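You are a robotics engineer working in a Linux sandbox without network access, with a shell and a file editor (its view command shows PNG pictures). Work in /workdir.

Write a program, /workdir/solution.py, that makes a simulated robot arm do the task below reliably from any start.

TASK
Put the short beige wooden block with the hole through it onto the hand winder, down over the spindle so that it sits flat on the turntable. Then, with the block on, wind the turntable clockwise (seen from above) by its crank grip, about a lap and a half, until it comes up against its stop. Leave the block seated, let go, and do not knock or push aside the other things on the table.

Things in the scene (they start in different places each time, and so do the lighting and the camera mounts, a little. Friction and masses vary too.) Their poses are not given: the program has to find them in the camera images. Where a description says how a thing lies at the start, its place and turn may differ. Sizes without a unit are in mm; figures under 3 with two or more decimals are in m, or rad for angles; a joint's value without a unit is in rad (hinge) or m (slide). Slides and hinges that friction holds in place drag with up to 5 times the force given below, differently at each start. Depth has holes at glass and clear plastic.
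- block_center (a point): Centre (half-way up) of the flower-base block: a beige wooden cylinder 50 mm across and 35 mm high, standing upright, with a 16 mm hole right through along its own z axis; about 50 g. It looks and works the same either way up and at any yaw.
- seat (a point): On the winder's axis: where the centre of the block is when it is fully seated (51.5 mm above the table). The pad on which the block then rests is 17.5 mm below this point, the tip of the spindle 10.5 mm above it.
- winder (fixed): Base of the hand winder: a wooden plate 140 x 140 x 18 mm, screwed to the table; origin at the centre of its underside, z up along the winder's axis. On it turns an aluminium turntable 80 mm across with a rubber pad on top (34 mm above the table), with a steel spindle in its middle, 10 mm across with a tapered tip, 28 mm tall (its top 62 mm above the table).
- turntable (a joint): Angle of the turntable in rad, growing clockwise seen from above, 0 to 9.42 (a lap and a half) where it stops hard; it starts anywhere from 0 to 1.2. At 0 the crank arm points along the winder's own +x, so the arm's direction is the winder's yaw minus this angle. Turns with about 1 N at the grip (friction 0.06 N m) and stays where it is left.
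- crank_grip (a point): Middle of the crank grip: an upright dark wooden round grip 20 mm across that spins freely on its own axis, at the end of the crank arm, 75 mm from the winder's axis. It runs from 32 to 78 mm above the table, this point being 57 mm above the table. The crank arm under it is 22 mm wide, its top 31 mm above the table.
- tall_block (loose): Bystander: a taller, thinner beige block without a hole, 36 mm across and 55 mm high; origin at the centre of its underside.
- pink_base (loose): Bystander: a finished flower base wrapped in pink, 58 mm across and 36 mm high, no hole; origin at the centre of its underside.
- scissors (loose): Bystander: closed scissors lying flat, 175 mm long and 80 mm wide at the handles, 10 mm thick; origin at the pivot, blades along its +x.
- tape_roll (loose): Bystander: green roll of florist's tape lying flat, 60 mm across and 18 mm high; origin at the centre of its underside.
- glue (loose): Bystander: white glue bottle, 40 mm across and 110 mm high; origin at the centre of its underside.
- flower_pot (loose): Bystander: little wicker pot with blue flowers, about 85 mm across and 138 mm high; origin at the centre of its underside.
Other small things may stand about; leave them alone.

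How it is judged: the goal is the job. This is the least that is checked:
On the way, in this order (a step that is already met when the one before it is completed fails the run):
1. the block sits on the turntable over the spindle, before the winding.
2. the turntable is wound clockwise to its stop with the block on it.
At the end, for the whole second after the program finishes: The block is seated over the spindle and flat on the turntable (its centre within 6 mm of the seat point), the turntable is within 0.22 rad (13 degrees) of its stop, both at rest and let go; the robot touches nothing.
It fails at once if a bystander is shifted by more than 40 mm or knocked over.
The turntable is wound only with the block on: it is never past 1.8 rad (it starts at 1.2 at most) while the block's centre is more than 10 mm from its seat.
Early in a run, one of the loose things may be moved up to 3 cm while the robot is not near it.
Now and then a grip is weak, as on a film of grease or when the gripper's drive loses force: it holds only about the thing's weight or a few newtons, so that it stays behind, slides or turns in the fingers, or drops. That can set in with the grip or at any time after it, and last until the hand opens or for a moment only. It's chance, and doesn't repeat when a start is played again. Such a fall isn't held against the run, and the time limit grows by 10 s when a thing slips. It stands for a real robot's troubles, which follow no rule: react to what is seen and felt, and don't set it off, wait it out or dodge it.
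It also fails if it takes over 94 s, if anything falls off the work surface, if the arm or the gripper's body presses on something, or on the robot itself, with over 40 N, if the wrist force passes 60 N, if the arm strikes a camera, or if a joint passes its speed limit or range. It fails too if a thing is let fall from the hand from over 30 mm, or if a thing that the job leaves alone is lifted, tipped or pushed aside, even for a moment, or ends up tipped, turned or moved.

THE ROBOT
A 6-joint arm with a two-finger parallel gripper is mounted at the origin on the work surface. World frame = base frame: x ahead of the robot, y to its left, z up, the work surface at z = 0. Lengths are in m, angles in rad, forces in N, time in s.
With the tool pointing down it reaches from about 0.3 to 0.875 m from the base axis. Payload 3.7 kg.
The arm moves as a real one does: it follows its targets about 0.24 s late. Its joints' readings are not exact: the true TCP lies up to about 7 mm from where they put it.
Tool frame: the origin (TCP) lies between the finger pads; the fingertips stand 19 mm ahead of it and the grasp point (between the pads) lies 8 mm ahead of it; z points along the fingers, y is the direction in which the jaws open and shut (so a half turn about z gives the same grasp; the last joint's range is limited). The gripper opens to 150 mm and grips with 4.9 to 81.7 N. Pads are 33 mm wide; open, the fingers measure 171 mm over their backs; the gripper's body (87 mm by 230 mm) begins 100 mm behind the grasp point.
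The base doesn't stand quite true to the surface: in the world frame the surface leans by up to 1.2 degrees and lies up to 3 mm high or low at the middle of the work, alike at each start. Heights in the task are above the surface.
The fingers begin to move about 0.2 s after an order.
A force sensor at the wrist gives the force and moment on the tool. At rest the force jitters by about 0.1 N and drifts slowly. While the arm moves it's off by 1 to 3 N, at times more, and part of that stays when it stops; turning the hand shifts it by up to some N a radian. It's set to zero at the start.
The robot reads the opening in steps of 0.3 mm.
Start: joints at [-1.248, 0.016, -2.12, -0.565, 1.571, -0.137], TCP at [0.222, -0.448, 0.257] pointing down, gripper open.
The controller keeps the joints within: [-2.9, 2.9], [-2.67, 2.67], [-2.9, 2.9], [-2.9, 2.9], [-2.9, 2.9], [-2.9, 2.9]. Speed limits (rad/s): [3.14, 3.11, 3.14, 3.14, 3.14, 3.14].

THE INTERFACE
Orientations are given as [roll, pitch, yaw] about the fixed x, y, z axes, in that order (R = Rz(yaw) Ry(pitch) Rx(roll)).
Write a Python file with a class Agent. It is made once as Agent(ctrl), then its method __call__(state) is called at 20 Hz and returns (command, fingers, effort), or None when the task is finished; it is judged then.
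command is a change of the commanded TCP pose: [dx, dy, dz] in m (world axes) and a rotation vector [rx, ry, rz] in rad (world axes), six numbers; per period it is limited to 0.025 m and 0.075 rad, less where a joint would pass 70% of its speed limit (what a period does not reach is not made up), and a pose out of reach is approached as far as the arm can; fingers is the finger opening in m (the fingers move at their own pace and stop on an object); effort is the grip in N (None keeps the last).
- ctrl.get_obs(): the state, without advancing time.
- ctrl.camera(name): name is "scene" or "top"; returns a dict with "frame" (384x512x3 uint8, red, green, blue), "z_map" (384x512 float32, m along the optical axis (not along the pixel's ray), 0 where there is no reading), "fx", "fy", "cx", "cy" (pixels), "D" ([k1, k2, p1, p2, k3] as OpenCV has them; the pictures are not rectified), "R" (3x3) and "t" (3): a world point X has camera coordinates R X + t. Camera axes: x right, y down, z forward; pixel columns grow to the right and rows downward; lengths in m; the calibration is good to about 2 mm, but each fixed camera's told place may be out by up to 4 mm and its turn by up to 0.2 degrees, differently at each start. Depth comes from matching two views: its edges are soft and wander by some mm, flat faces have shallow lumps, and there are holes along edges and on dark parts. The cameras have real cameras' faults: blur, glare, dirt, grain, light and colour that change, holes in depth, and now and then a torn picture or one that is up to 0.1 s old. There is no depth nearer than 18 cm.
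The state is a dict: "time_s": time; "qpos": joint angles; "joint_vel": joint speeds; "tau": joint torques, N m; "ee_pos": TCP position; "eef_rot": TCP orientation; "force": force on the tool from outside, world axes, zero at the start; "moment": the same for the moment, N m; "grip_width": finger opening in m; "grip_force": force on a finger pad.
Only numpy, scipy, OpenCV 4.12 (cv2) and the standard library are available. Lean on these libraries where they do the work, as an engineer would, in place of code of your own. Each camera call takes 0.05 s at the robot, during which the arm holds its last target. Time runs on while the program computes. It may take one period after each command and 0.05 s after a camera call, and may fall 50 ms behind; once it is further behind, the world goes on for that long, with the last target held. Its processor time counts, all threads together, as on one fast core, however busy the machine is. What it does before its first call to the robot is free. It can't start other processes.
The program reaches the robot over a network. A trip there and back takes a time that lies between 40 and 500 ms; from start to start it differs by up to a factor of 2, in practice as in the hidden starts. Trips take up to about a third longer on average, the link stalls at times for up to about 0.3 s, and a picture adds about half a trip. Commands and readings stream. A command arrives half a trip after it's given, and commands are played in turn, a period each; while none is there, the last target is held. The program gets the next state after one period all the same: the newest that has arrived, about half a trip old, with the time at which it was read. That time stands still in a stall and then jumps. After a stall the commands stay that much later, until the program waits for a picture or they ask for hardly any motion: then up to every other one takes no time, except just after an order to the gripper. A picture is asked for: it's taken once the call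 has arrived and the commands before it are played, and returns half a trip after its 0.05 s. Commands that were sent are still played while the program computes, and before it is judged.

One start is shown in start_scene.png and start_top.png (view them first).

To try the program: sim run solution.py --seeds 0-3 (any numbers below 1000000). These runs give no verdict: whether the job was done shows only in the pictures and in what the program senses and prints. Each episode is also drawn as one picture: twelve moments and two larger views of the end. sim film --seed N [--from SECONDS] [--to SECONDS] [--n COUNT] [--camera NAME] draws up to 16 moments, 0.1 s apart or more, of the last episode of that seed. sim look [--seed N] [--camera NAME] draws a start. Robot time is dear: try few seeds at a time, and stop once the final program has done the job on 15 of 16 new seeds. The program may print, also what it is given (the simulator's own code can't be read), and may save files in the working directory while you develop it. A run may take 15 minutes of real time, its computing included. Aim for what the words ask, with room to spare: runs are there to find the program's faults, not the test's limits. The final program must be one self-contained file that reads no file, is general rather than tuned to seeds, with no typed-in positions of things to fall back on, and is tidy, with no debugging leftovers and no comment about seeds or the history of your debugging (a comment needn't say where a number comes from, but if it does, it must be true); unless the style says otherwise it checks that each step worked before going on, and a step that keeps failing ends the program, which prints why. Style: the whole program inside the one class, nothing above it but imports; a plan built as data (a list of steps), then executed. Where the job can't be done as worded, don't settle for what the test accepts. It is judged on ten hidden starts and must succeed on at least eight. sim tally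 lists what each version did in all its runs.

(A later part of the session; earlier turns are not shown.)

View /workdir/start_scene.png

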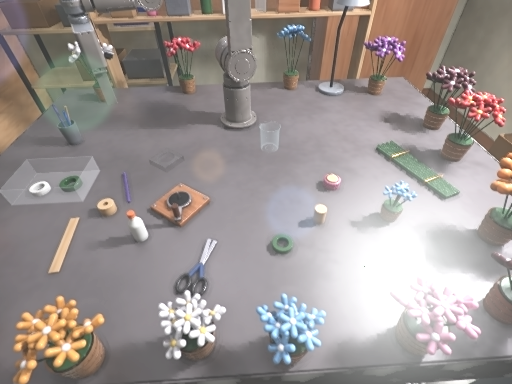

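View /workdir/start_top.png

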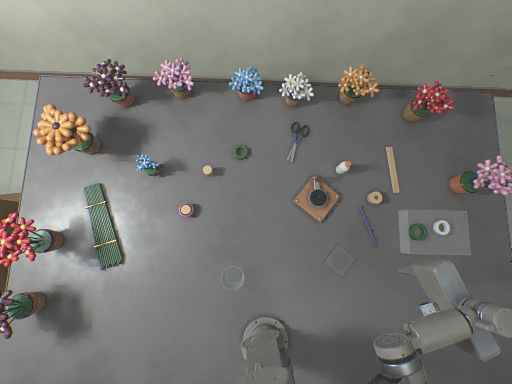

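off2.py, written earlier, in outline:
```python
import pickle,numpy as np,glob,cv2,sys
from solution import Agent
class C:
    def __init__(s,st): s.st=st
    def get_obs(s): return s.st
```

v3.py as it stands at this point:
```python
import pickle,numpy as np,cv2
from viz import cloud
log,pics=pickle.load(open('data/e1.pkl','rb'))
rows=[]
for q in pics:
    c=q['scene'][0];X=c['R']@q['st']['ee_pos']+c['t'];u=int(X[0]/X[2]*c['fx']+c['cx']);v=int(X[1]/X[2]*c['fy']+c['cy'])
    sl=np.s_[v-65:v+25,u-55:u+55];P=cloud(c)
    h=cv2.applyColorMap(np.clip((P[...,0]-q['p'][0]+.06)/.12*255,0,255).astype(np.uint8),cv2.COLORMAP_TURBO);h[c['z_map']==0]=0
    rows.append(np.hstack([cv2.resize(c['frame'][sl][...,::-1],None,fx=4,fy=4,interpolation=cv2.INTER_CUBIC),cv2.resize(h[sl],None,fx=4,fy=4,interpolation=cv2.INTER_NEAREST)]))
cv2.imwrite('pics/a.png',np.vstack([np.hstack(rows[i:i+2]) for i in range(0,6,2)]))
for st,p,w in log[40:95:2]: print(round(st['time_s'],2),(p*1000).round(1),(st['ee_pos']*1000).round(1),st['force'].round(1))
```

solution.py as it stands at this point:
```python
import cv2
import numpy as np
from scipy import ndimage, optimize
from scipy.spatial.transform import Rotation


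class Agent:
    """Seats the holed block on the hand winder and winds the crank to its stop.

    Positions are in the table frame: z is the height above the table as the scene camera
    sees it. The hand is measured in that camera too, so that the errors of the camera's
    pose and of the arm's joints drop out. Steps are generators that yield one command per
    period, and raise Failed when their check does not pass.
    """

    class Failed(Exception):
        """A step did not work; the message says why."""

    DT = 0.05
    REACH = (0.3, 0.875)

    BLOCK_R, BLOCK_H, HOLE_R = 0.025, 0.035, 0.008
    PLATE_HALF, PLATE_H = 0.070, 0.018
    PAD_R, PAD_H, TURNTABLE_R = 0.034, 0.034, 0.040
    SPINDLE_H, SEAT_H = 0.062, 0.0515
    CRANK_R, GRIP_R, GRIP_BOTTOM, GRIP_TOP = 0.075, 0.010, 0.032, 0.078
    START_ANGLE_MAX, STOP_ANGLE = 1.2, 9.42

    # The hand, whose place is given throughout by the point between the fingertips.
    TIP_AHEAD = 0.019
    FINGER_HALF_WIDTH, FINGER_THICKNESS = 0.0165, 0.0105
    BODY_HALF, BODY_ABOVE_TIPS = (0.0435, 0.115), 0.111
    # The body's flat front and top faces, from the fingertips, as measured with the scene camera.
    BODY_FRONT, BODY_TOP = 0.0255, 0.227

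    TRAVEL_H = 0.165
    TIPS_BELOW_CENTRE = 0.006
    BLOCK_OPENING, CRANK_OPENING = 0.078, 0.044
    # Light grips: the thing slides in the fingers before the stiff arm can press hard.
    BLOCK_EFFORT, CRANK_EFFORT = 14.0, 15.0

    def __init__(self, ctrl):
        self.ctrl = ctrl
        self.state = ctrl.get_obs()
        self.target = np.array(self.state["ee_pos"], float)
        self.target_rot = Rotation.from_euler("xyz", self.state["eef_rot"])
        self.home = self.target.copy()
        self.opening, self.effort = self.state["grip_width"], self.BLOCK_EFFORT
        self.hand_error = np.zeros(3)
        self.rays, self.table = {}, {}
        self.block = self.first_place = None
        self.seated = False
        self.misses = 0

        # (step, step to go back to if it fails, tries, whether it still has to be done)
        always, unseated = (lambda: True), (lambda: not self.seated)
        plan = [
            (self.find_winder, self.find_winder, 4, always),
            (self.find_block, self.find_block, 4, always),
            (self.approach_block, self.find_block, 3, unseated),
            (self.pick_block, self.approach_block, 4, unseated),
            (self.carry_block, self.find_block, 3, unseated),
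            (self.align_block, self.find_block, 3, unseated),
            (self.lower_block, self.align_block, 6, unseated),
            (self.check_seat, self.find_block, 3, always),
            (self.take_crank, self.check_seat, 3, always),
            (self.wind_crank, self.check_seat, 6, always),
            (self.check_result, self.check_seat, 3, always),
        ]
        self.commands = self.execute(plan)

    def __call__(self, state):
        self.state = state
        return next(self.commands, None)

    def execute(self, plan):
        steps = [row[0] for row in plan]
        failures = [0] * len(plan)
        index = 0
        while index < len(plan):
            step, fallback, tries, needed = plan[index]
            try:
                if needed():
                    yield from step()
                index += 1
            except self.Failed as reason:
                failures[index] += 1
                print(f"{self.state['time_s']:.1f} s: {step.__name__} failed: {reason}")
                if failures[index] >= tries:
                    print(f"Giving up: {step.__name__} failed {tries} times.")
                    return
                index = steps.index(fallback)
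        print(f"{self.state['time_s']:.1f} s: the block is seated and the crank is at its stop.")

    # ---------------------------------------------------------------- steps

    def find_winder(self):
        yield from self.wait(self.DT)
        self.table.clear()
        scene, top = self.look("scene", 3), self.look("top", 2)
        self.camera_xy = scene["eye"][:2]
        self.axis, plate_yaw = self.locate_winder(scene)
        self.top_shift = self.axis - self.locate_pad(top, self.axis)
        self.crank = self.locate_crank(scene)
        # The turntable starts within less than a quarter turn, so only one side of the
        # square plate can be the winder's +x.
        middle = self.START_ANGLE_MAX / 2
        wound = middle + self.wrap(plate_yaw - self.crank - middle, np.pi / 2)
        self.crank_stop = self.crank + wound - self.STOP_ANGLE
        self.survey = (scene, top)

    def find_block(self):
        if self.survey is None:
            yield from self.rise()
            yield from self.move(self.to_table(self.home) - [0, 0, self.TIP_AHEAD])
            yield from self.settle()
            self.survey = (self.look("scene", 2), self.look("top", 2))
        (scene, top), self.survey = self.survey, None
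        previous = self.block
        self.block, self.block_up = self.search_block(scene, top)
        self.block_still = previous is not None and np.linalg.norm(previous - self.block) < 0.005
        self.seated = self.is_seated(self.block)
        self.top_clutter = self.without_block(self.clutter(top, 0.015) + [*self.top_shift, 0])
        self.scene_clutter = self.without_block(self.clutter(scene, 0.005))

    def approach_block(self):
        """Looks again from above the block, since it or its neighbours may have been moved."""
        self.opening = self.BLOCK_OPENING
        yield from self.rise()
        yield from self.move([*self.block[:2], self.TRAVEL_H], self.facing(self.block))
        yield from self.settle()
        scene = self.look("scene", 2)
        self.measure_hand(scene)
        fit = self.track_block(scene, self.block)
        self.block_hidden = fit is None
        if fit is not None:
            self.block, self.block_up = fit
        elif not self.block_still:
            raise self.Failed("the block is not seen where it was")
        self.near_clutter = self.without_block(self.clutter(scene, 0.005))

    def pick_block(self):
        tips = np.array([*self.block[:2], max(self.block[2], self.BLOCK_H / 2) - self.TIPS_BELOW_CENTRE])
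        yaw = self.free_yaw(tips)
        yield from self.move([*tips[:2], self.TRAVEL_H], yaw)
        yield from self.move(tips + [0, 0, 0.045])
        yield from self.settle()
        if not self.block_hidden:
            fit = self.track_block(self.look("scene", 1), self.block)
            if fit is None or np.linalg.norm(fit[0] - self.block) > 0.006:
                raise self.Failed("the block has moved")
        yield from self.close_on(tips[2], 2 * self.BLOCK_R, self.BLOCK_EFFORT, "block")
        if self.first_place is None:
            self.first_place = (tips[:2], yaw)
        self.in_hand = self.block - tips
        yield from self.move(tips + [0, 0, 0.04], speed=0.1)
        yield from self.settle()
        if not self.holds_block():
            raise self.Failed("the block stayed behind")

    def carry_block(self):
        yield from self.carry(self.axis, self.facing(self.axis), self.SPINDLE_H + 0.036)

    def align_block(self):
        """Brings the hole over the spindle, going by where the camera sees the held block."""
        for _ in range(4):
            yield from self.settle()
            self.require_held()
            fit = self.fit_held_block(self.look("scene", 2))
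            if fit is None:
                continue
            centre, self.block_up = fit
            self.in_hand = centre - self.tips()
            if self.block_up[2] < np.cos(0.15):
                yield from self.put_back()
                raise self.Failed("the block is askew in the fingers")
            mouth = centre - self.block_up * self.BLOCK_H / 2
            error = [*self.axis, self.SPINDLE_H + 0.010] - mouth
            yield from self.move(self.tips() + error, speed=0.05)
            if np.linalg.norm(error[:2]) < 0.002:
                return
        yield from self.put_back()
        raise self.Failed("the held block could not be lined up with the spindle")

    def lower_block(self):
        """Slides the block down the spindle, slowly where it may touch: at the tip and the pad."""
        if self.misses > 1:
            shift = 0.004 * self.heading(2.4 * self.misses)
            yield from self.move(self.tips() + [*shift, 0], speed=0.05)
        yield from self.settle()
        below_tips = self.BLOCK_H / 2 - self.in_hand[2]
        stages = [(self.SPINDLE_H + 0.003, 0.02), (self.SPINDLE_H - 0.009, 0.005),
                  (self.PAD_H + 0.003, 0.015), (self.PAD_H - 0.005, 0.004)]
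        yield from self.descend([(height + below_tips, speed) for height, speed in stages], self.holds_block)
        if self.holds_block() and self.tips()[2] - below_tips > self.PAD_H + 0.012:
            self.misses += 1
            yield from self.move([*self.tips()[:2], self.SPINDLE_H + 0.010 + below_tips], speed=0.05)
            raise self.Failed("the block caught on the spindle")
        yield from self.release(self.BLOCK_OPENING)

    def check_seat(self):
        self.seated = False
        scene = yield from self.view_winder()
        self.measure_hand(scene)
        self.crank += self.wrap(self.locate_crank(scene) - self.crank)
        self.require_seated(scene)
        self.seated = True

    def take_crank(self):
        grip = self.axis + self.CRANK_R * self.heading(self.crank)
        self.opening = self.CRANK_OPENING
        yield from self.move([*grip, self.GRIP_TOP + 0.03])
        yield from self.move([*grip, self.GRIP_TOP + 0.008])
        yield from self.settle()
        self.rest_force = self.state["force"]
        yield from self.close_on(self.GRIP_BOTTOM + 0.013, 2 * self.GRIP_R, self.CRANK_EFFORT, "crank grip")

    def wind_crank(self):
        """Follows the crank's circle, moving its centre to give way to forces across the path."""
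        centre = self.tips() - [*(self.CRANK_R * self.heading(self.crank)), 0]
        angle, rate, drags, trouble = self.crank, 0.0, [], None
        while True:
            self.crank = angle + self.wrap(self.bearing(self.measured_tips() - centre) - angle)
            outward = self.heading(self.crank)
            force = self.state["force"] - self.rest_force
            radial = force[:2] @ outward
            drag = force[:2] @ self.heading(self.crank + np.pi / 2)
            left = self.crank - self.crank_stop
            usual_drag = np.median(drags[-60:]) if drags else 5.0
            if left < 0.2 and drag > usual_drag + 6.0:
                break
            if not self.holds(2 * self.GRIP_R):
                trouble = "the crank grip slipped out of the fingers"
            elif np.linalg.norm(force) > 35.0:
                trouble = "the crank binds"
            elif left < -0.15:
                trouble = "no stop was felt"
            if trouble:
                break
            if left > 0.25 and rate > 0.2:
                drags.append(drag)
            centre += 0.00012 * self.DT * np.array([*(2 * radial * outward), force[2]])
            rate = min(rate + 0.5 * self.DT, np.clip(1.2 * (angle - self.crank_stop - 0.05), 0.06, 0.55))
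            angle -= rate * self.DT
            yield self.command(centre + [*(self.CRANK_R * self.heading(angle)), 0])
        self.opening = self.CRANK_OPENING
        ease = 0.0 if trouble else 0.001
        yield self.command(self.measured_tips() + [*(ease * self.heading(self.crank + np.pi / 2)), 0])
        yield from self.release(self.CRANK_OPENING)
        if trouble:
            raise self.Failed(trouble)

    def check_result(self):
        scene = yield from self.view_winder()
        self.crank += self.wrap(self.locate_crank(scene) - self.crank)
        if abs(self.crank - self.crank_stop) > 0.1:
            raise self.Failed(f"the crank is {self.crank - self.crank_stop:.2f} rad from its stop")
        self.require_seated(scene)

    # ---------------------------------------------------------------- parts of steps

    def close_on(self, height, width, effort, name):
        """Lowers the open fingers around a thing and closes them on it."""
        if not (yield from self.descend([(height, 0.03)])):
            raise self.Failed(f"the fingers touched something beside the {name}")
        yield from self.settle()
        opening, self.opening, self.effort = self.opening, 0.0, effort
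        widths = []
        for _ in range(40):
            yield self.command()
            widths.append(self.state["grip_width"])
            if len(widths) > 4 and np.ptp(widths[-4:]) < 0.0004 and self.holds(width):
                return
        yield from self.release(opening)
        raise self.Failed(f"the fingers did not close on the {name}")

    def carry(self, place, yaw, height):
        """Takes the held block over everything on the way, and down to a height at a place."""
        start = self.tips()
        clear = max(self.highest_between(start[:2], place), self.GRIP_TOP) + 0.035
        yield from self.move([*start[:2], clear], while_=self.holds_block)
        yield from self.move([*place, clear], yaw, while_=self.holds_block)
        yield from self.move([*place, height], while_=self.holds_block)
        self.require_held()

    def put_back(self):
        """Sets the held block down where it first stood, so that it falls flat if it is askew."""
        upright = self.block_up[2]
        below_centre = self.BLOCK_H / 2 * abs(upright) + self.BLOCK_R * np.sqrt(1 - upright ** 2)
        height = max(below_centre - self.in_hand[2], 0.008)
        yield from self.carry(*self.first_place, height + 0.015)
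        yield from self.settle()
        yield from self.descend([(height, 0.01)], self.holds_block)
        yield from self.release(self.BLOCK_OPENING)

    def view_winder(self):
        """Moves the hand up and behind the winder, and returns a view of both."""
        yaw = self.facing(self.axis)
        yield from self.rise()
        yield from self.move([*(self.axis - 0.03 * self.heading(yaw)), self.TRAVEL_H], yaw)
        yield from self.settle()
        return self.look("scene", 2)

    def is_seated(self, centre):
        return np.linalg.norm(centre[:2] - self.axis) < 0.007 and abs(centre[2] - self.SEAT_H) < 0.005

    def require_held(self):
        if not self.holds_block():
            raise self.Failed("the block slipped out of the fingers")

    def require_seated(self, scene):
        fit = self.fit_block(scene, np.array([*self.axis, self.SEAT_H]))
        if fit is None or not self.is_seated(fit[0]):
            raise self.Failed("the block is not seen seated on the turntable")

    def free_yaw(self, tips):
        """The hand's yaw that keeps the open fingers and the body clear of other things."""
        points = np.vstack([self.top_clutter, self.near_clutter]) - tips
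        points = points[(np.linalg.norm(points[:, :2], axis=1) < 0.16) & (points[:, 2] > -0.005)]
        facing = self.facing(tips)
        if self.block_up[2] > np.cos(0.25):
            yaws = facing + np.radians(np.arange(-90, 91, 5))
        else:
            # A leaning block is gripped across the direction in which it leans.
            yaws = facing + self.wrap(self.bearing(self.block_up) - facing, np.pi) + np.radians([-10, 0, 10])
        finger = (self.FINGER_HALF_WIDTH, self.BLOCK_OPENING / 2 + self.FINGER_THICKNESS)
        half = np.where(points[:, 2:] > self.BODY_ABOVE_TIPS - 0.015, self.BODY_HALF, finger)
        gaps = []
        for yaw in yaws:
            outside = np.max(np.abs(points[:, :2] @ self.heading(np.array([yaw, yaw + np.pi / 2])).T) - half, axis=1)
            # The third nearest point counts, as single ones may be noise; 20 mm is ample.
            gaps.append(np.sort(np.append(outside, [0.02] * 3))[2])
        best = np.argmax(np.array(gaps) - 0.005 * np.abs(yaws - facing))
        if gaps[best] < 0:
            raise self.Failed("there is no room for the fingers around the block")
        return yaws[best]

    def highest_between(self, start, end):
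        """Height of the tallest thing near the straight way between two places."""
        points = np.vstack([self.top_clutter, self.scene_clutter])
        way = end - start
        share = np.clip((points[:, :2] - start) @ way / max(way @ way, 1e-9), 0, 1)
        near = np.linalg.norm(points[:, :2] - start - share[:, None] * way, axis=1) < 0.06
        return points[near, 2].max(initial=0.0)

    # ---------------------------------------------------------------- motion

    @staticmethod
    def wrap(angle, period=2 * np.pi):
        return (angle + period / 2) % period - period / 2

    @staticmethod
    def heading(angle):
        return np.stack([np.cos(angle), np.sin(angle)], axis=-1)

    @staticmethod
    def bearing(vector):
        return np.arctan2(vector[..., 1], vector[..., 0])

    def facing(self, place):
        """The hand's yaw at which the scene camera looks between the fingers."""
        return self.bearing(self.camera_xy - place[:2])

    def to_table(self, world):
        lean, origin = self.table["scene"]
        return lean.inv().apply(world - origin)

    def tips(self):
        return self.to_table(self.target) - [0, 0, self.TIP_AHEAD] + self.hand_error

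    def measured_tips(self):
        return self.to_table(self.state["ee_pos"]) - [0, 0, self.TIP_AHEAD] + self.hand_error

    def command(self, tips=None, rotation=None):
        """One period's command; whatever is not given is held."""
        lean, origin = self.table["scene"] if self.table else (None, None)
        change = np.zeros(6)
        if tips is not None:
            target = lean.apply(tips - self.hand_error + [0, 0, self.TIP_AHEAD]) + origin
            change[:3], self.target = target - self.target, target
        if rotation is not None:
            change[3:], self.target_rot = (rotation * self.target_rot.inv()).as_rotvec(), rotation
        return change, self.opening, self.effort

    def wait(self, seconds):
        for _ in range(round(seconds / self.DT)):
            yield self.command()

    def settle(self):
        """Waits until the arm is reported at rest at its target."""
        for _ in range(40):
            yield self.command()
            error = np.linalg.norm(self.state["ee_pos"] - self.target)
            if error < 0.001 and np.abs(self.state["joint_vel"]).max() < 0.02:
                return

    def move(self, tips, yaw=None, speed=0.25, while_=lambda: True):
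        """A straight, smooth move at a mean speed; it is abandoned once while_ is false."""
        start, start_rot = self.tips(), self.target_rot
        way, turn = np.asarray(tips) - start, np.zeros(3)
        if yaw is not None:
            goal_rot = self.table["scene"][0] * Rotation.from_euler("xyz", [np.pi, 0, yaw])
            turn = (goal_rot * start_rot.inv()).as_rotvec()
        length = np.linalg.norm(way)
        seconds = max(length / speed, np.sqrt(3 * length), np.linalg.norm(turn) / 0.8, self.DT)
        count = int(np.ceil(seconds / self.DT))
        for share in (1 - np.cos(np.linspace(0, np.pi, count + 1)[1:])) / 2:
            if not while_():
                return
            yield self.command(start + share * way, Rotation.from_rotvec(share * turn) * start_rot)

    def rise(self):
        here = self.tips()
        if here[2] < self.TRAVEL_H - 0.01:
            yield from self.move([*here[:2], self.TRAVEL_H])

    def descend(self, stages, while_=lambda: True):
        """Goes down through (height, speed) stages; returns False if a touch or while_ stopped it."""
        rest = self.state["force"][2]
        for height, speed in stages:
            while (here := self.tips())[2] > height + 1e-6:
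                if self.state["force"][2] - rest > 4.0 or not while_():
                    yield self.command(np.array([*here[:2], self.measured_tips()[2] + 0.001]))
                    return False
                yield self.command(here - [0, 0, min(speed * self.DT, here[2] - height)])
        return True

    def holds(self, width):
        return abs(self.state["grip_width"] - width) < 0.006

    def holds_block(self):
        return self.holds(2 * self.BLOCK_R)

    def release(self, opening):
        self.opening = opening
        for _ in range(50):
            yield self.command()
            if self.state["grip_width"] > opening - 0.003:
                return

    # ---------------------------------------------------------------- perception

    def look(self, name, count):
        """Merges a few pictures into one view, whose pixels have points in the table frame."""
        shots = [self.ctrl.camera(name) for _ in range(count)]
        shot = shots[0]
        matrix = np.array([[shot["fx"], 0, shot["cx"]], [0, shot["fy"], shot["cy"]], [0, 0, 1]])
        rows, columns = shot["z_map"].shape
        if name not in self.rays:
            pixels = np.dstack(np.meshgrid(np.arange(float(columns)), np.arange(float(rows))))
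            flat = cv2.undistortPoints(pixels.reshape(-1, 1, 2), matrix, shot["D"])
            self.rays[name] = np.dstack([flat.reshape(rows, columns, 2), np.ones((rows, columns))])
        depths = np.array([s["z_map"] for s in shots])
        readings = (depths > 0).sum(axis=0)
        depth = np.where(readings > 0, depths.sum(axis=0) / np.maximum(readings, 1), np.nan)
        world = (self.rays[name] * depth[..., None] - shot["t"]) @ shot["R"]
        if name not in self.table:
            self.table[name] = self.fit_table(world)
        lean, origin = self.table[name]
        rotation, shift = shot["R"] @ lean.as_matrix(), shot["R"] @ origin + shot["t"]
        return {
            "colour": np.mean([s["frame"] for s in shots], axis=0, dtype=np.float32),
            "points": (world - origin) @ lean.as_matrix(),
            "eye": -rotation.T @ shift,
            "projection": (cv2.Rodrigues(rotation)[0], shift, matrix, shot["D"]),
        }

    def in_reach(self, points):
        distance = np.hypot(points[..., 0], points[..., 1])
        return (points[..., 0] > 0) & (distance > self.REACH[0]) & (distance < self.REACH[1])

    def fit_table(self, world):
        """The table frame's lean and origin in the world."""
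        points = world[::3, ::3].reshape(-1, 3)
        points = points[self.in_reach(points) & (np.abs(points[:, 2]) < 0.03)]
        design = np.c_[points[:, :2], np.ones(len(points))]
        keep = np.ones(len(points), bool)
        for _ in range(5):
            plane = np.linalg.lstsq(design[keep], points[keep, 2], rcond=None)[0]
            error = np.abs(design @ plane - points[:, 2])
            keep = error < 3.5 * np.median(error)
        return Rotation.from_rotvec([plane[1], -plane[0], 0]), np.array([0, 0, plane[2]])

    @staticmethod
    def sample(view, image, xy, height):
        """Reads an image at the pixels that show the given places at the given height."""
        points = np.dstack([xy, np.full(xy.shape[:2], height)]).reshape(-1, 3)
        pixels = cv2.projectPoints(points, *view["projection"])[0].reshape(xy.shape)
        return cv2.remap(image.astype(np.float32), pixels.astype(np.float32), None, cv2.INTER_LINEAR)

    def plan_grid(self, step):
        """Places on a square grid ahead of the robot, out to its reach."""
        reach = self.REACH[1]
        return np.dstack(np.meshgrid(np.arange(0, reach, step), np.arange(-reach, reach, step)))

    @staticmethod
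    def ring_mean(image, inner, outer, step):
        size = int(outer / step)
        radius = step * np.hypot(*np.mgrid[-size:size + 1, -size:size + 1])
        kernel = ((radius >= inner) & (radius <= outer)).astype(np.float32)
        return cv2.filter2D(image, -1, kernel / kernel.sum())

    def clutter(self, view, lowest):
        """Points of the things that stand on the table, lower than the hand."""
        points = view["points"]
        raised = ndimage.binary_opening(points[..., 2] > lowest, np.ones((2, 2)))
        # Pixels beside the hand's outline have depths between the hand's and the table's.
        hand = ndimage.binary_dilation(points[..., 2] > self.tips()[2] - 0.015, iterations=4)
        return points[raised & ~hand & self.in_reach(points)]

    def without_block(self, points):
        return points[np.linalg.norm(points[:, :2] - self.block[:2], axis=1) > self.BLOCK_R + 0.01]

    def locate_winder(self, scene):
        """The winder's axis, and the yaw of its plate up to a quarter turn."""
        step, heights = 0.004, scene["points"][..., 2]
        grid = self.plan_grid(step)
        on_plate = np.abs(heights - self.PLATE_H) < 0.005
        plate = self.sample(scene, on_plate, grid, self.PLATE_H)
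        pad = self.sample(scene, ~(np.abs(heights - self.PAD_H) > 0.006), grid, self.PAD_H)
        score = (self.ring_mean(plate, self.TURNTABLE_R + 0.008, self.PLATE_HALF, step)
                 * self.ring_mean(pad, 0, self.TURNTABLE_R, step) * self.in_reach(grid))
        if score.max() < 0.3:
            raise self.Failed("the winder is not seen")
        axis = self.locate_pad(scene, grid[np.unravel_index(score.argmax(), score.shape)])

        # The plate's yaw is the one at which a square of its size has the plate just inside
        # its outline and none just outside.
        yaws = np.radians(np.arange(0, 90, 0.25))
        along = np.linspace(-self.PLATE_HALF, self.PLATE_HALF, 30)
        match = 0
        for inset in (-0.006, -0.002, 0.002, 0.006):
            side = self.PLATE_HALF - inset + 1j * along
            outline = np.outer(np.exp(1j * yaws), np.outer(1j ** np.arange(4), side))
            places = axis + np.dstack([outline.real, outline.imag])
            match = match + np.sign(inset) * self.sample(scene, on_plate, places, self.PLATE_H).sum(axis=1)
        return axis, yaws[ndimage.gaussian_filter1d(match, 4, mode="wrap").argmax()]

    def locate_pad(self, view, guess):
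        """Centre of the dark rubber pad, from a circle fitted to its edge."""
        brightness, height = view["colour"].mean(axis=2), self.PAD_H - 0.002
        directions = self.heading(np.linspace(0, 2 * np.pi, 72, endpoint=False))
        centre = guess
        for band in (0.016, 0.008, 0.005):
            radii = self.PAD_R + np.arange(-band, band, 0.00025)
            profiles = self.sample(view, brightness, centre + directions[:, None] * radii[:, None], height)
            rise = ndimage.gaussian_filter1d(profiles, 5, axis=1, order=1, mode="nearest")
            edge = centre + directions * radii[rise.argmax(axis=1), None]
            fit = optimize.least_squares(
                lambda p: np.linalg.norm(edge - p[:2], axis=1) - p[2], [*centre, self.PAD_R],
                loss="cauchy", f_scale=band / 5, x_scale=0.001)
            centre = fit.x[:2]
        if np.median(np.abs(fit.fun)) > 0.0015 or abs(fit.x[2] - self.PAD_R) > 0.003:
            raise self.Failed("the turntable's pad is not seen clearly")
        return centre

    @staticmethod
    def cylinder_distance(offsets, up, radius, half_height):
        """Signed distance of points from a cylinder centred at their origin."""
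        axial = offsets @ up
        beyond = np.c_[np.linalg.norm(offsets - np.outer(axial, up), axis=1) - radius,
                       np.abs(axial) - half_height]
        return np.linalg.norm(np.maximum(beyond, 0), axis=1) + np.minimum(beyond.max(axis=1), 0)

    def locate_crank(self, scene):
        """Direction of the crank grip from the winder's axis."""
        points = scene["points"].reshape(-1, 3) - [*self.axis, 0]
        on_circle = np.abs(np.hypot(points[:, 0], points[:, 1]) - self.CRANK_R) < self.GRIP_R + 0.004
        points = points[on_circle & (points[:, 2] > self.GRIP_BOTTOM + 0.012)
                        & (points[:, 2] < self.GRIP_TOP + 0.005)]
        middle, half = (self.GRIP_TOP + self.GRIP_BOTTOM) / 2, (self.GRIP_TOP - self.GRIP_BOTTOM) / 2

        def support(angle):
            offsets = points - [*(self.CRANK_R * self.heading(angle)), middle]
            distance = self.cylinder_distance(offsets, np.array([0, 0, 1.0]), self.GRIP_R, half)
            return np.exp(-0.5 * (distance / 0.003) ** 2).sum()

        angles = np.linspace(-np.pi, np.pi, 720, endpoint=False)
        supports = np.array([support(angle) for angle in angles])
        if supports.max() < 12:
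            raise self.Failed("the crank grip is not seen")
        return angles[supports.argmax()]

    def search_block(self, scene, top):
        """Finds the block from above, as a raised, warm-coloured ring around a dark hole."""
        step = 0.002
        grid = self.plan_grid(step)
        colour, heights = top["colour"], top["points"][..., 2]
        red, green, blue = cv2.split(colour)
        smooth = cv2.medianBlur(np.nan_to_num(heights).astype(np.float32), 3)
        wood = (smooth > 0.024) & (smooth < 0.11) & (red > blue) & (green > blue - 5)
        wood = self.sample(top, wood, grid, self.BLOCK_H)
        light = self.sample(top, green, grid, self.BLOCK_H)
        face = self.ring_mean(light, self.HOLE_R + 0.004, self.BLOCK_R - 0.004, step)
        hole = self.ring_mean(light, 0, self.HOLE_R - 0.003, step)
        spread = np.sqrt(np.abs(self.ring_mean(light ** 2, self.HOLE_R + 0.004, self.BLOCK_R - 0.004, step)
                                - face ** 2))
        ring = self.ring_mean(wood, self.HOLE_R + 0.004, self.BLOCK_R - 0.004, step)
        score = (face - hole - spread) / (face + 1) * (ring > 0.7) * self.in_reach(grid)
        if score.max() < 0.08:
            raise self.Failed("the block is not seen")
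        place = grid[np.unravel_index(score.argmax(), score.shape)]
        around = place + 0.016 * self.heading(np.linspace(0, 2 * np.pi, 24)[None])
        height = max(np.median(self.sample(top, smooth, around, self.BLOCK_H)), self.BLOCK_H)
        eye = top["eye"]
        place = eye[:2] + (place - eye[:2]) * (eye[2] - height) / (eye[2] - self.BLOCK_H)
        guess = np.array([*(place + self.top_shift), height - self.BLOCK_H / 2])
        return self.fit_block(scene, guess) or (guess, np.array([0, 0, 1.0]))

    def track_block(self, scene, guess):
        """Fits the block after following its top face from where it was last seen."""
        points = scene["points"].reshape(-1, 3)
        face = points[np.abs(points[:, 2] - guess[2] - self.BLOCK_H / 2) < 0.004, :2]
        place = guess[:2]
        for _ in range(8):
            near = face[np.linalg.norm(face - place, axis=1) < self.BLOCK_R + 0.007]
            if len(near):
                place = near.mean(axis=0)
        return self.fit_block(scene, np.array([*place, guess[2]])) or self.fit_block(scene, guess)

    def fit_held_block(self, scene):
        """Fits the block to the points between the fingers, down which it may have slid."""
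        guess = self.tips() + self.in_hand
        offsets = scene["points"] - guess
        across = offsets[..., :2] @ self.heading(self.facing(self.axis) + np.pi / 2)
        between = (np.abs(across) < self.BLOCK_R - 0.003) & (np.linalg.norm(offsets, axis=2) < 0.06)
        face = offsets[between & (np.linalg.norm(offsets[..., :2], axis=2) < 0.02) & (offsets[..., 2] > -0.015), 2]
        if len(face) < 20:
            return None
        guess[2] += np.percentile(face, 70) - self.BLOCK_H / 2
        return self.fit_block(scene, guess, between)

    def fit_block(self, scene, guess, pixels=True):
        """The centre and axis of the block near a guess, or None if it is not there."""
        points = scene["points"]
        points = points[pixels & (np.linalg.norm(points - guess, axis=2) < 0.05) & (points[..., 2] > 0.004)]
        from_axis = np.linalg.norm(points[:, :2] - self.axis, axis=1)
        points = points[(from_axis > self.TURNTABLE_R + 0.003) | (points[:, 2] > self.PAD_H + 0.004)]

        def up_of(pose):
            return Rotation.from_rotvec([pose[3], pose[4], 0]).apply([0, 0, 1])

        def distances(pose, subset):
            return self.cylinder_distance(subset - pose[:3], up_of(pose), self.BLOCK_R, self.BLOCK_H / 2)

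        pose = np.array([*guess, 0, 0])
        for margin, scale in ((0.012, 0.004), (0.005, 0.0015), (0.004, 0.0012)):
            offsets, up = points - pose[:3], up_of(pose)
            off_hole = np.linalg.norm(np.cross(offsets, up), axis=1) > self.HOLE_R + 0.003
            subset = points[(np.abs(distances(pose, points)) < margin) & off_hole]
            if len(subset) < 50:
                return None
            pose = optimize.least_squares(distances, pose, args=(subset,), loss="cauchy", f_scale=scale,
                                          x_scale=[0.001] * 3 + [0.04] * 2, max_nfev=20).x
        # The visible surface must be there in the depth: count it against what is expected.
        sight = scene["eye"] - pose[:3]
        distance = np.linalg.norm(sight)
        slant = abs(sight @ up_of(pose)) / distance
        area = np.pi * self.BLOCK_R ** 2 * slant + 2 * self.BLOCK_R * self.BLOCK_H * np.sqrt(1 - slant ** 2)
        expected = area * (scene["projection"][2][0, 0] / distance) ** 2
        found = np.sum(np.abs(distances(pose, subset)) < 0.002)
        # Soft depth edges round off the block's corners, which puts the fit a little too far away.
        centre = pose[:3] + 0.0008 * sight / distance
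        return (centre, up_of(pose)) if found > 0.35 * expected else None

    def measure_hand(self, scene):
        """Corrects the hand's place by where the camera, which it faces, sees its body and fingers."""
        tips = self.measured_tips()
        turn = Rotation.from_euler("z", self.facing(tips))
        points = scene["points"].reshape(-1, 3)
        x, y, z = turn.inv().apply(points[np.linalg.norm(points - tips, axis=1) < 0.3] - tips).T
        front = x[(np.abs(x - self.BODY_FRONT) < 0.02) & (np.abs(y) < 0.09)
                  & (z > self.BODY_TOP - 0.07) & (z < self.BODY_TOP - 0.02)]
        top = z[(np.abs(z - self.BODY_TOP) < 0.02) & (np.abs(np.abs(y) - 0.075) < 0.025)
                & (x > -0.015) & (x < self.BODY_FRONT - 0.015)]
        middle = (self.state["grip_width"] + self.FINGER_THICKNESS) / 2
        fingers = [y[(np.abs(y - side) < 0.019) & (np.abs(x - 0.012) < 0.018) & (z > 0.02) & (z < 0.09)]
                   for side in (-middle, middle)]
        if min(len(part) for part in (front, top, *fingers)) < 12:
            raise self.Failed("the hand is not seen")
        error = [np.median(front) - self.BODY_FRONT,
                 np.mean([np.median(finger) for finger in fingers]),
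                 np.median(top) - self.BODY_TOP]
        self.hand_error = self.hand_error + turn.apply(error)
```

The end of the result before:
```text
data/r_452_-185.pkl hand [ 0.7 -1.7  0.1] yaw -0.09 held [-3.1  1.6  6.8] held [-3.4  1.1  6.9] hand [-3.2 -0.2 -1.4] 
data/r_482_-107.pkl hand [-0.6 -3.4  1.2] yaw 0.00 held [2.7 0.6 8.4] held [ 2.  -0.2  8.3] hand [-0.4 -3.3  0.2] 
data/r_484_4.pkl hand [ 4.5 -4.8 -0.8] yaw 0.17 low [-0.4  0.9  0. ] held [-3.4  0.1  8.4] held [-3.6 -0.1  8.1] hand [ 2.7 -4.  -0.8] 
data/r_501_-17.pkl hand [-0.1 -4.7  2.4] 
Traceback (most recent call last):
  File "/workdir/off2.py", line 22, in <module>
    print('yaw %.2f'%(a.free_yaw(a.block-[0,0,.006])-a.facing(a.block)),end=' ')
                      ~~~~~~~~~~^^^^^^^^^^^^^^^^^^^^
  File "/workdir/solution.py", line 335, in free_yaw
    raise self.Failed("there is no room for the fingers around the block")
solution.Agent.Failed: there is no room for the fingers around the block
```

```bash
cd /workdir; sed -i "s/^            print('yaw %.2f'%(a.free_yaw\(.*\)$/            try: print('yaw %.2f'%(a.free_yaw\1\n            except Agent.Failed: print('NOROOM',end=' ');pickle.dump((f,v,a.block),open('data\/dbg0.pkl','wb'))/" off2.py; python3 off2.py; cat > v7.py <<'E'
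import pickle,numpy as np,cv2,sys
rows=[]
for g in sys.argv[1:]:
    f,v,b=pickle.load(open(g,'rb'))
    u,w=cv2.projectPoints(b[None],*v['projection'])[0].ravel().astype(int);sl=np.s_[w-30:w+25,u-35:u+35]
    h=cv2.applyColorMap(np.clip(np.nan_to_num(v['points'][...,2])/.07*255,0,255).astype(np.uint8),cv2.COLORMAP_TURBO)
    rows.append(np.hstack([cv2.resize(x[sl],None,fx=8,fy=8,interpolation=cv2.INTER_NEAREST) for x in(v['colour'][...,::-1].astype(np.uint8),h)]))
cv2.imwrite('pics/a.png',np.vstack(rows))
E
python3 v7.py data/dbg0.pkl data/dbg.pkl
```

View /workdir/pics/a.png

```text
data/r_452_-185.pkl hand [ 0.7 -1.7  0.1] yaw -0.09 held [-3.1  1.6  6.8] held [-3.4  1.1  6.9] hand [-3.2 -0.2 -1.4] 
data/r_482_-107.pkl hand [-0.6 -3.4  1.2] yaw 0.00 held [2.7 0.6 8.4] held [ 2.  -0.2  8.3] hand [-0.4 -3.3  0.2] 
data/r_484_4.pkl hand [ 4.5 -4.8 -0.8] yaw 0.17 low [-0.4  0.9  0. ] held [-3.4  0.1  8.4] held [-3.6 -0.1  8.1] hand [ 2.7 -4.  -0.8] 
data/r_501_-17.pkl hand [-0.1 -4.7  2.4] NOROOM low [ 0.7 10.7  5. ] hand [-0.7 -5.1  2.6] yaw -0.09 low [-0.8  0.2  0.8] held [ 2.5 -2.2  8.2] held [ 1.9 -2.1  7.8] hand [ 0.2 -5.7  2. ] 
data/r_524_-4.pkl hand [ 3.  -5.3  7.6] yaw -0.09 held [-2.5  0.8  7. ] held [-3.   0.8  6.8] hand [-0.2 -4.5  7.1] 
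data/r_529_-205.pkl hand [ 0.9 -3.6  1.4] yaw 0.09 held [-1.6 -2.2 10.1] held [-1.7 -2.  10.1] hand [-1.5 -5.4  1.3] 
data/r_538_-138.pkl hand [-2.3 -3.8  4.6] yaw 0.00 held [-0.2 -1.1 10.5] hand [-5.  -5.1  5.2] 
data/r_544_63.pkl hand [ 3.3 -1.8 -2.2] yaw 0.09 low None held [-3.  -1.2  9.1] held [-3.8 -1.6  8.9] hand [ 0.5 -3.  -1.1] 
data/r_557_9.pkl hand [-3.7 -0.3  3.8] yaw -0.17 low [-13.7  -8.    0.5] hand [-4.3 -0.4  4.2] yaw -0.26 low [-0.2  0.2 -0.6] held [ 2.3 -0.   7.6] held [ 2.2 -0.1  7.7] hand [-2.1 -0.5  4.7] 
data/r_591_-69.pkl hand [ 0.5 -2.1  2.1] yaw -0.09 low [-0.6 -0.8  0.5] held [-2.4  0.4  8.7] held [-1.8 -0.2  8.5] hand [-2.  -2.6  1.8] 
data/r_597_-132.pkl hand [6.  1.  2.7] yaw 0.00 low [-0.4  0.4 -0.1] held [-6.8 -1.   8.6] held [-6.5 -1.5  8.4] hand [1.7 0.2 2.4] 
data/r_603_-134.pkl hand [-0.1 -2.2  0.9] yaw 0.00 low [-0.2 -0.3 -0.3] held [-2.7 -1.4  8.1] held [-2.7 -1.3  7.9] hand [-2.1 -3.4  1. ] 
data/r_625_12.pkl hand [ 5.1 -7.6  1.7] yaw 0.00 held [-1.3  0.3 10.2] hand [ 3.  -7.   2.1] 
data/r_639_-12.pkl hand [ 3.8 -7.1  4. ] yaw 0.00 held [-2.  -0.9  9.8] held [-2.2 -1.7  9.4] hand [ 2.5 -6.3  4.7]
```

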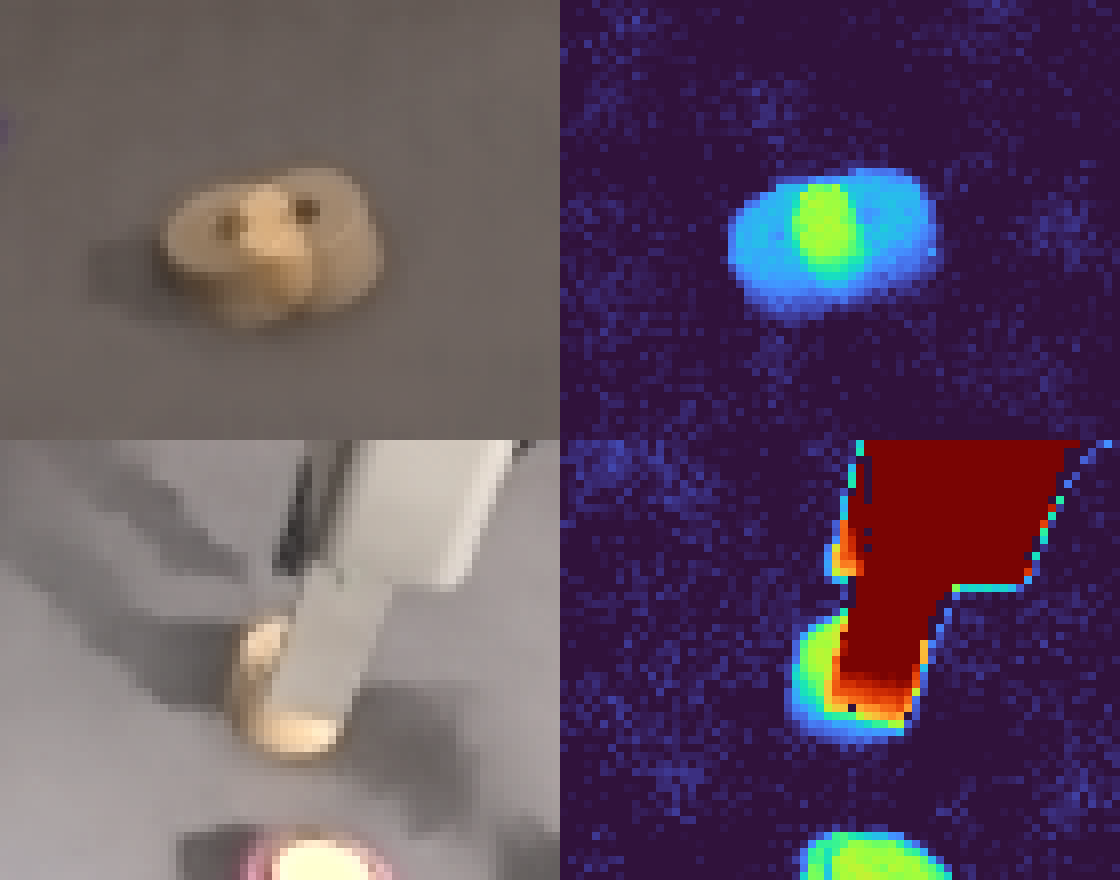

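```bash
cd /workdir; python3 - <<'E'
s=open('solution.py').read()
def rep(a,b):
    global s
    assert s.count(a)==1,a
    s=s.replace(a,b)
rep('''        if not self.block_hidden:
            fit = self.track_block(self.look("scene", 1), self.block)
            if fit is None or np.linalg.norm(fit[0] - self.block) > 0.006:
                raise self.Failed("the block has moved")
''','''        fit = self.track_block(self.look("scene", 1), self.block)
        if fit is None and self.approaches < 2:
            raise self.Failed("the block is hidden or has moved")
        if fit is not None and np.linalg.norm(fit[0] - self.block) > 0.006:
            raise self.Failed("the block has moved")
        self.block_still = False
''')
rep("        self.block_hidden = fit is None\n","")
rep('''        self.opening = self.BLOCK_OPENING
        yield from self.rise()
''','''        self.approaches += 1
        self.opening = self.BLOCK_OPENING
        yield from self.rise()
''')
rep("self.misses = 0","self.approaches = self.misses = 0")
rep("self.approach_block, 4,","self.approach_block, 5,")
open('solution.py','w').write(s)
E
cat > off3.py <<'E'
import pickle,numpy as np,glob,cv2,sys
from scipy import ndimage
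import off2
src=open('solution.py').read().replace("        if score.max() < 0.08","        self.score=score;self.grid=grid\n        if score.max() < 0.08")
ns={};exec(src,ns);off2.Agent=ns['Agent']
tiles=[]
for f in sorted(glob.glob('data/r_*')):
    d,a=off2.load(f);sc,top=[v[2] for v in d['views'][:2]]
    for v in(sc,top): v['colour']=v['colour'].astype(np.float32);v['points']=v['points'].astype(float)
    a.search_block(sc,top);s=a.score.copy();out=[];col=[]
    for k in range(2):
        i=np.unravel_index(s.argmax(),s.shape);p=a.grid[i];out.append((round(float(s[i]),2),p*1e3));s[np.linalg.norm(a.grid-p,axis=2)<.04]=0
        g=np.arange(-.04,.04,.0006);col.append(a.sample(top,top['colour'],p+np.dstack(np.meshgrid(g,g)),.035)[...,::-1])
    tiles.append(np.vstack(col));print(f,out)
cv2.imwrite('pics/a.png',np.hstack(tiles[:14]))
E
python3 off3.py
```

View /workdir/pics/a.png

```text
data/r_452_-185.pkl [(0.75, array([660., 233.])), (0.0, array([   0., -875.]))]
data/r_482_-107.pkl [(0.45, array([ 548., -447.])), (0.02, array([100., 869.]))]
data/r_484_4.pkl [(0.76, array([572., 255.])), (0.03, array([118., 867.]))]
data/r_501_-17.pkl [(0.44, array([ 560., -317.])), (0.04, array([ 92., 869.]))]
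data/r_524_-4.pkl [(0.59, array([582., 317.])), (0.0, array([   0., -875.]))]
data/r_529_-205.pkl [(0.78, array([520., 167.])), (0.08, array([102., 869.]))]
data/r_538_-138.pkl [(0.71, array([508., 173.])), (0.01, array([112., 867.]))]
data/r_544_63.pkl [(0.77, array([500., 333.])), (0.04, array([102., 869.]))]
data/r_557_9.pkl [(0.55, array([ 484., -297.])), (0.03, array([100., 869.]))]
data/r_591_-69.pkl [(0.63, array([522., 193.])), (-0.0, array([   0., -875.]))]
data/r_597_-132.pkl [(0.75, array([534., 287.])), (0.02, array([102., 869.]))]
data/r_603_-134.pkl [(0.74, array([540., 189.])), (0.09, array([100., 869.]))]
data/r_625_12.pkl [(0.76, array([512., 275.])), (0.04, array([102., 869.]))]
data/r_639_-12.pkl [(0.63, array([672., 235.])), (0.04, array([118., 867.]))]
[ WARN:0@4.321] global loadsave.cpp:1063 imwrite_ Unsupported depth image for selected encoder is fallbacked to CV_8U.
```

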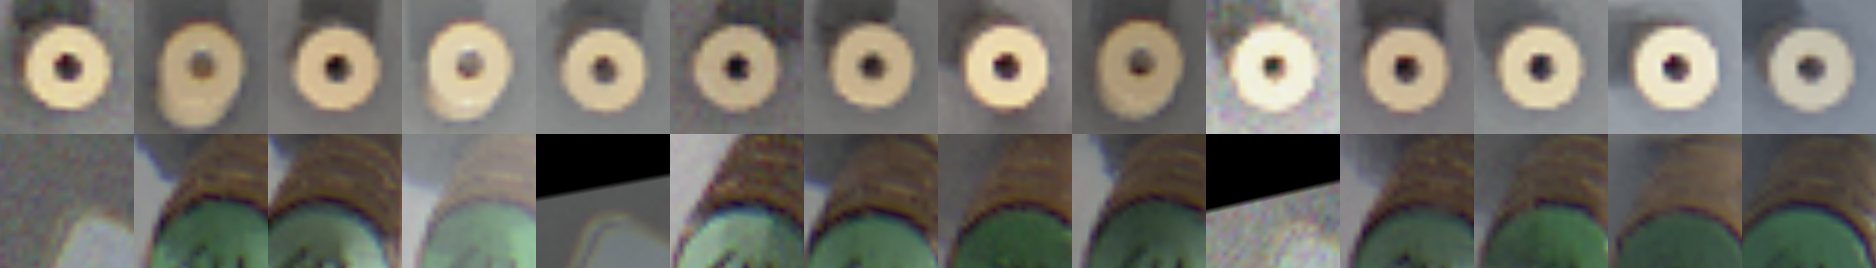

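```bash
cd /workdir; sed -i 's/(red > blue) & (green > blue - 5)/(red > np.maximum(green, blue) - 10)/; s/score.max() < 0.08/score.max() < 0.16/' solution.py
cat > faulttail.py <<'E'

_Dev=Agent
class Agent(_Dev):
    FAULTS=FAULTLIST
    def __call__(s, st):
        r=_Dev.__call__(s,st)
        if r is None: return r
        c,w,e=r
        n=s.__dict__.setdefault('cnt',{}); n[s.step]=n.get(s.step,0)+1; k=n[s.step]
        if 'behind' in s.FAULTS and s.step=='pick_block' and s.first_place is not None:
            n['b']=n.get('b',0)+1
            if n['b']<16: w=.053
        if 'crank' in s.FAULTS and s.step=='wind_crank':
            if 60<k<150: w=.022
        if 'crankshort' in s.FAULTS and s.step=='wind_crank':
            if abs(np.sin(s.crank))>.9 and k>60 and n.get('c',0)<7 or 0<n.get('c',0)<7: w=.022; n['c']=n.get('c',0)+1
        if 'drop' in s.FAULTS and s.step=='carry_block' and 22<k<28: w=.06
        if 'dropin' in s.FAULTS and s.step=='lower_block' and 22<k<30: w=.054
        return c,w,e
    def fit_held_block(s,v):
        r=_Dev.fit_held_block(s,v)
        if 'miss' in s.FAULTS and s.misses==0: r=(r[0]+[.006,.006,0],r[1])
        if 'askew' in s.FAULTS and not hasattr(s,'sk'): s.sk=1; r=(r[0],np.array([.2,0,.9798]))
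        return r
E
f(){ cat solution.py devtail.py faulttail.py | sed "s/FAULTLIST/'$1'.split()/; s#data/r_#data/f_#" > fault_$2.py; sim run fault_$2.py --seeds $2; }
f "behind miss crank" 13; f "askew crankshort" 12; f "dropin" 2;  f "drop" 4
```

```text
seed 13: ran (82.98 s, 0.8 s of it while the program computed)
  peaks (forces smoothed over 0.04 s; joint_speed as a share of its limit): {'wrist_N': 23.48, 'joint_speed': 0.43}
  printed:
    0.0 find_winder | axis [626.4  10. ] crank -1.02 wound 0.67 
    0.0 find_block | fit [-294.6  311.7   17.6] [-2.6  0.9] 
    0.0 approach_block | hand [ 2.  -1.   0.2] fit [-300.9  284.8   18.7] [-3.8  0.3] 
    5.7 pick_block | fit [-300.3  285.7   18.7] [-0.7  0.8] yaw 0.00 
    12.3 carry_block | 12.4 s: carry_block failed: the block slipped out of the fingers
    12.4 find_block | fit [-301.8  284.1   17.8] [-2.8  2.1] 
    16.6 approach_block | hand [ 2.1 -0.3 -0.3] fit [-302.3  284.4   18.3] [-2.7  2.6] 
    21.8 pick_block | fit [-301.2  283.4   18.7] [-3.9  2. ] yaw -0.00 
    28.6 carry_block | 
    31.0 align_block | fit [ -2.   -3.2 105.2] [ 2.3 -0.1] fit [-5.9 -5.9 89.5] [1.  1.2] inhand [3.3 2.9 7.3] 
    33.7 lower_block | 35.3 s: lower_block failed: the block caught on the spindle
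    35.3 align_block | fit [-5.3 -6.1 88.3] [0.1 1. ] fit [ 0.1 -0.  90.1] [0.9 0.6] inhand [-2.2 -3.9  6.6] 
    37.8 lower_block | bottom 34.7 
    43.8 check_seat | hand [-1.2 -3.1  1.2] fit [ 1.3  0.  51.1] [1.  3.2] 
    45.4 take_crank | 
    50.2 wind_crank | 58.8 s: wind_crank failed: the crank grip slipped out of the fingers
    58.8 check_seat | hand [-0.8 -4.5  1.4] fit [-0.2  0.7 51. ] [1.4 2.8] 
    60.6 take_crank | 
    65.4 wind_crank | left 0.018 
    79.2 check_result | fit [-0.4  0.1 51.2] [1.9 4.9] left -0.022 
    80.9 s: the block is seated and the crank is at its stop.
seed 13 drawn, picture: /workdir/pics/film_30_13.png
1 run
seed 12: ran (78.16 s, 0.7 s of it while the program computed)
  peaks (forces smoothed over 0.04 s; joint_speed as a share of its limit): {'wrist_N': 33.45, 'joint_speed': 0.36}
  printed:
    0.0 find_winder | axis [544.5  62.9] crank -1.09 wound 0.24 
    0.0 find_block | fit [-43.  267.7  17.5] [0.7 2.9] 
    0.0 approach_block | hand [ 3.3 -1.7 -2.1] fit [-55.4 278.   17.3] [0.9 4.1] 
    5.8 pick_block | fit [-56.5 277.9  17.9] [0.1 4. ] yaw 0.00 
    12.2 carry_block | 
    14.0 align_block | fit [ -3.5  -2.2 104.8] [0.8 2.2] 20.1 s: align_block failed: the block is askew in the fingers
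    20.1 find_block | fit [-55.6 277.7  17.8] [0.7 2.9] 
    24.7 approach_block | hand [ 3.5 -1.7 -2.3] fit [-55.7 277.8  17.9] [-0.1  2.3] 
    30.1 pick_block | fit [-55.4 278.5  18.1] [-0.2  4.4] yaw -0.00 
    36.3 carry_block | 
    38.1 align_block | fit [ -2.8  -1.6 103.3] [0.2 2.5] fit [ 0.1 -0.5 88.8] [-1.4  0.6] inhand [-2.8 -2.8  4.6] 
    40.8 lower_block | bottom 34.3 
    46.8 check_seat | hand [ 0.4 -3.  -1.2] fit [ 0.8  0.  51.5] [-0.6 -0.6] 
    48.3 take_crank | 
    53.2 wind_crank | left -0.008 
    74.4 check_result | fit [ 0.5 -1.7 51.3] [-0.4  0.6] left 0.039 
    76.1 s: the block is seated and the crank is at its stop.
seed 12 drawn, picture: /workdir/pics/film_31_12.png
1 run
seed 2: ran (49.57 s, 0.33 s of it while the program computed)
  peaks (forces smoothed over 0.04 s; joint_speed as a share of its limit): {'wrist_N': 27.34, 'joint_speed': 0.41}
  printed:
    0.0 find_winder | axis [ 451.  -184.8] crank -2.83 wound 1.01 
    0.0 find_block | fit [203.9 422.5  17.6] [-1.4 -1.2] 
    0.0 approach_block | hand [ 0.7 -1.9  0.1] fit [218.6 431.9  17.9] [-2.6 -3.3] 
    5.6 pick_block | fit [218.9 431.4  17.4] [-1.  -1.4] yaw -0.17 
    12.1 carry_block | 
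    14.7 align_block | fit [ -3.5   0.6 102. ] [0.4 1. ] fit [-0.1  0.  90.1] [-1.   2.6] inhand [-3.8  0.3  4.6] 
    17.4 lower_block | bottom 61.8 
    20.2 check_seat | hand [-3.  -0.8 -1.1] fit [ 0.   1.7 51.4] [-0.5  4. ] 
    21.7 take_crank | 
    26.6 wind_crank | left 0.020 
    45.7 check_result | fit [ 0.8  1.  52.2] [-1.4  1.4] left 0.030 
    47.6 s: the block is seated and the crank is at its stop.
seed 2 drawn, picture: /workdir/pics/film_32_2.png
1 run
seed 4: ran (69.72 s, 0.72 s of it while the program computed)
  peaks (forces smoothed over 0.04 s; joint_speed as a share of its limit): {'wrist_N': 19.49, 'joint_speed': 0.43}
  printed:
    0.0 find_winder | axis [ 536.6 -138.7] crank -2.35 wound 0.74 
    0.0 find_block | fit [-33.3 307.3  16.9] [-0.8  1.2] 
    0.0 approach_block | hand [-2.3 -3.8  4.6] fit [-15.7 299.   17.2] [-1.1  1.1] 
    5.2 pick_block | fit [-15.3 298.6  17.4] [-0.8  0.8] yaw 0.00 
    11.5 carry_block | 13.1 s: carry_block failed: the block slipped out of the fingers
    13.1 find_block | fit [ -2.9 105.1  17.1] [-0.1 -0.7] 
    15.9 approach_block | hand [-3.7 -3.7  4.8] fit [ -2.7 104.6  17.2] [-0.4 -1.5] 
    20.1 pick_block | 20.1 s: pick_block failed: there is no room for the fingers around the block
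    20.1 approach_block | hand [-3.2 -4.9  4.8] fit [ -2.7 105.   17.3] [-1.1  0.6] 
    21.0 pick_block | fit None fit [ -2.2 106.   22.3] [0.6 4.4] yaw -0.29 
    28.7 carry_block | 
    31.4 align_block | fit [ -2.9  -0.9 104.6] [-0.7 -0.9] fit [ 0.6 -0.6 89.6] [1.8 0.4] inhand [-2.1 -1.3  6.7] 
    33.9 lower_block | bottom 36.1 
    39.2 check_seat | hand [-5.  -5.   5.4] fit [ 0.1  0.7 51.4] [-1.1 -0.9] 
    40.8 take_crank | 
    45.4 wind_crank | left -0.036 
    65.9 check_result | fit [ 0.1  0.2 51.3] [-1.  -0.9] left -0.000 
    67.8 s: the block is seated and the crank is at its stop.
seed 4 drawn, picture: /workdir/pics/film_33_4.png
1 run
```

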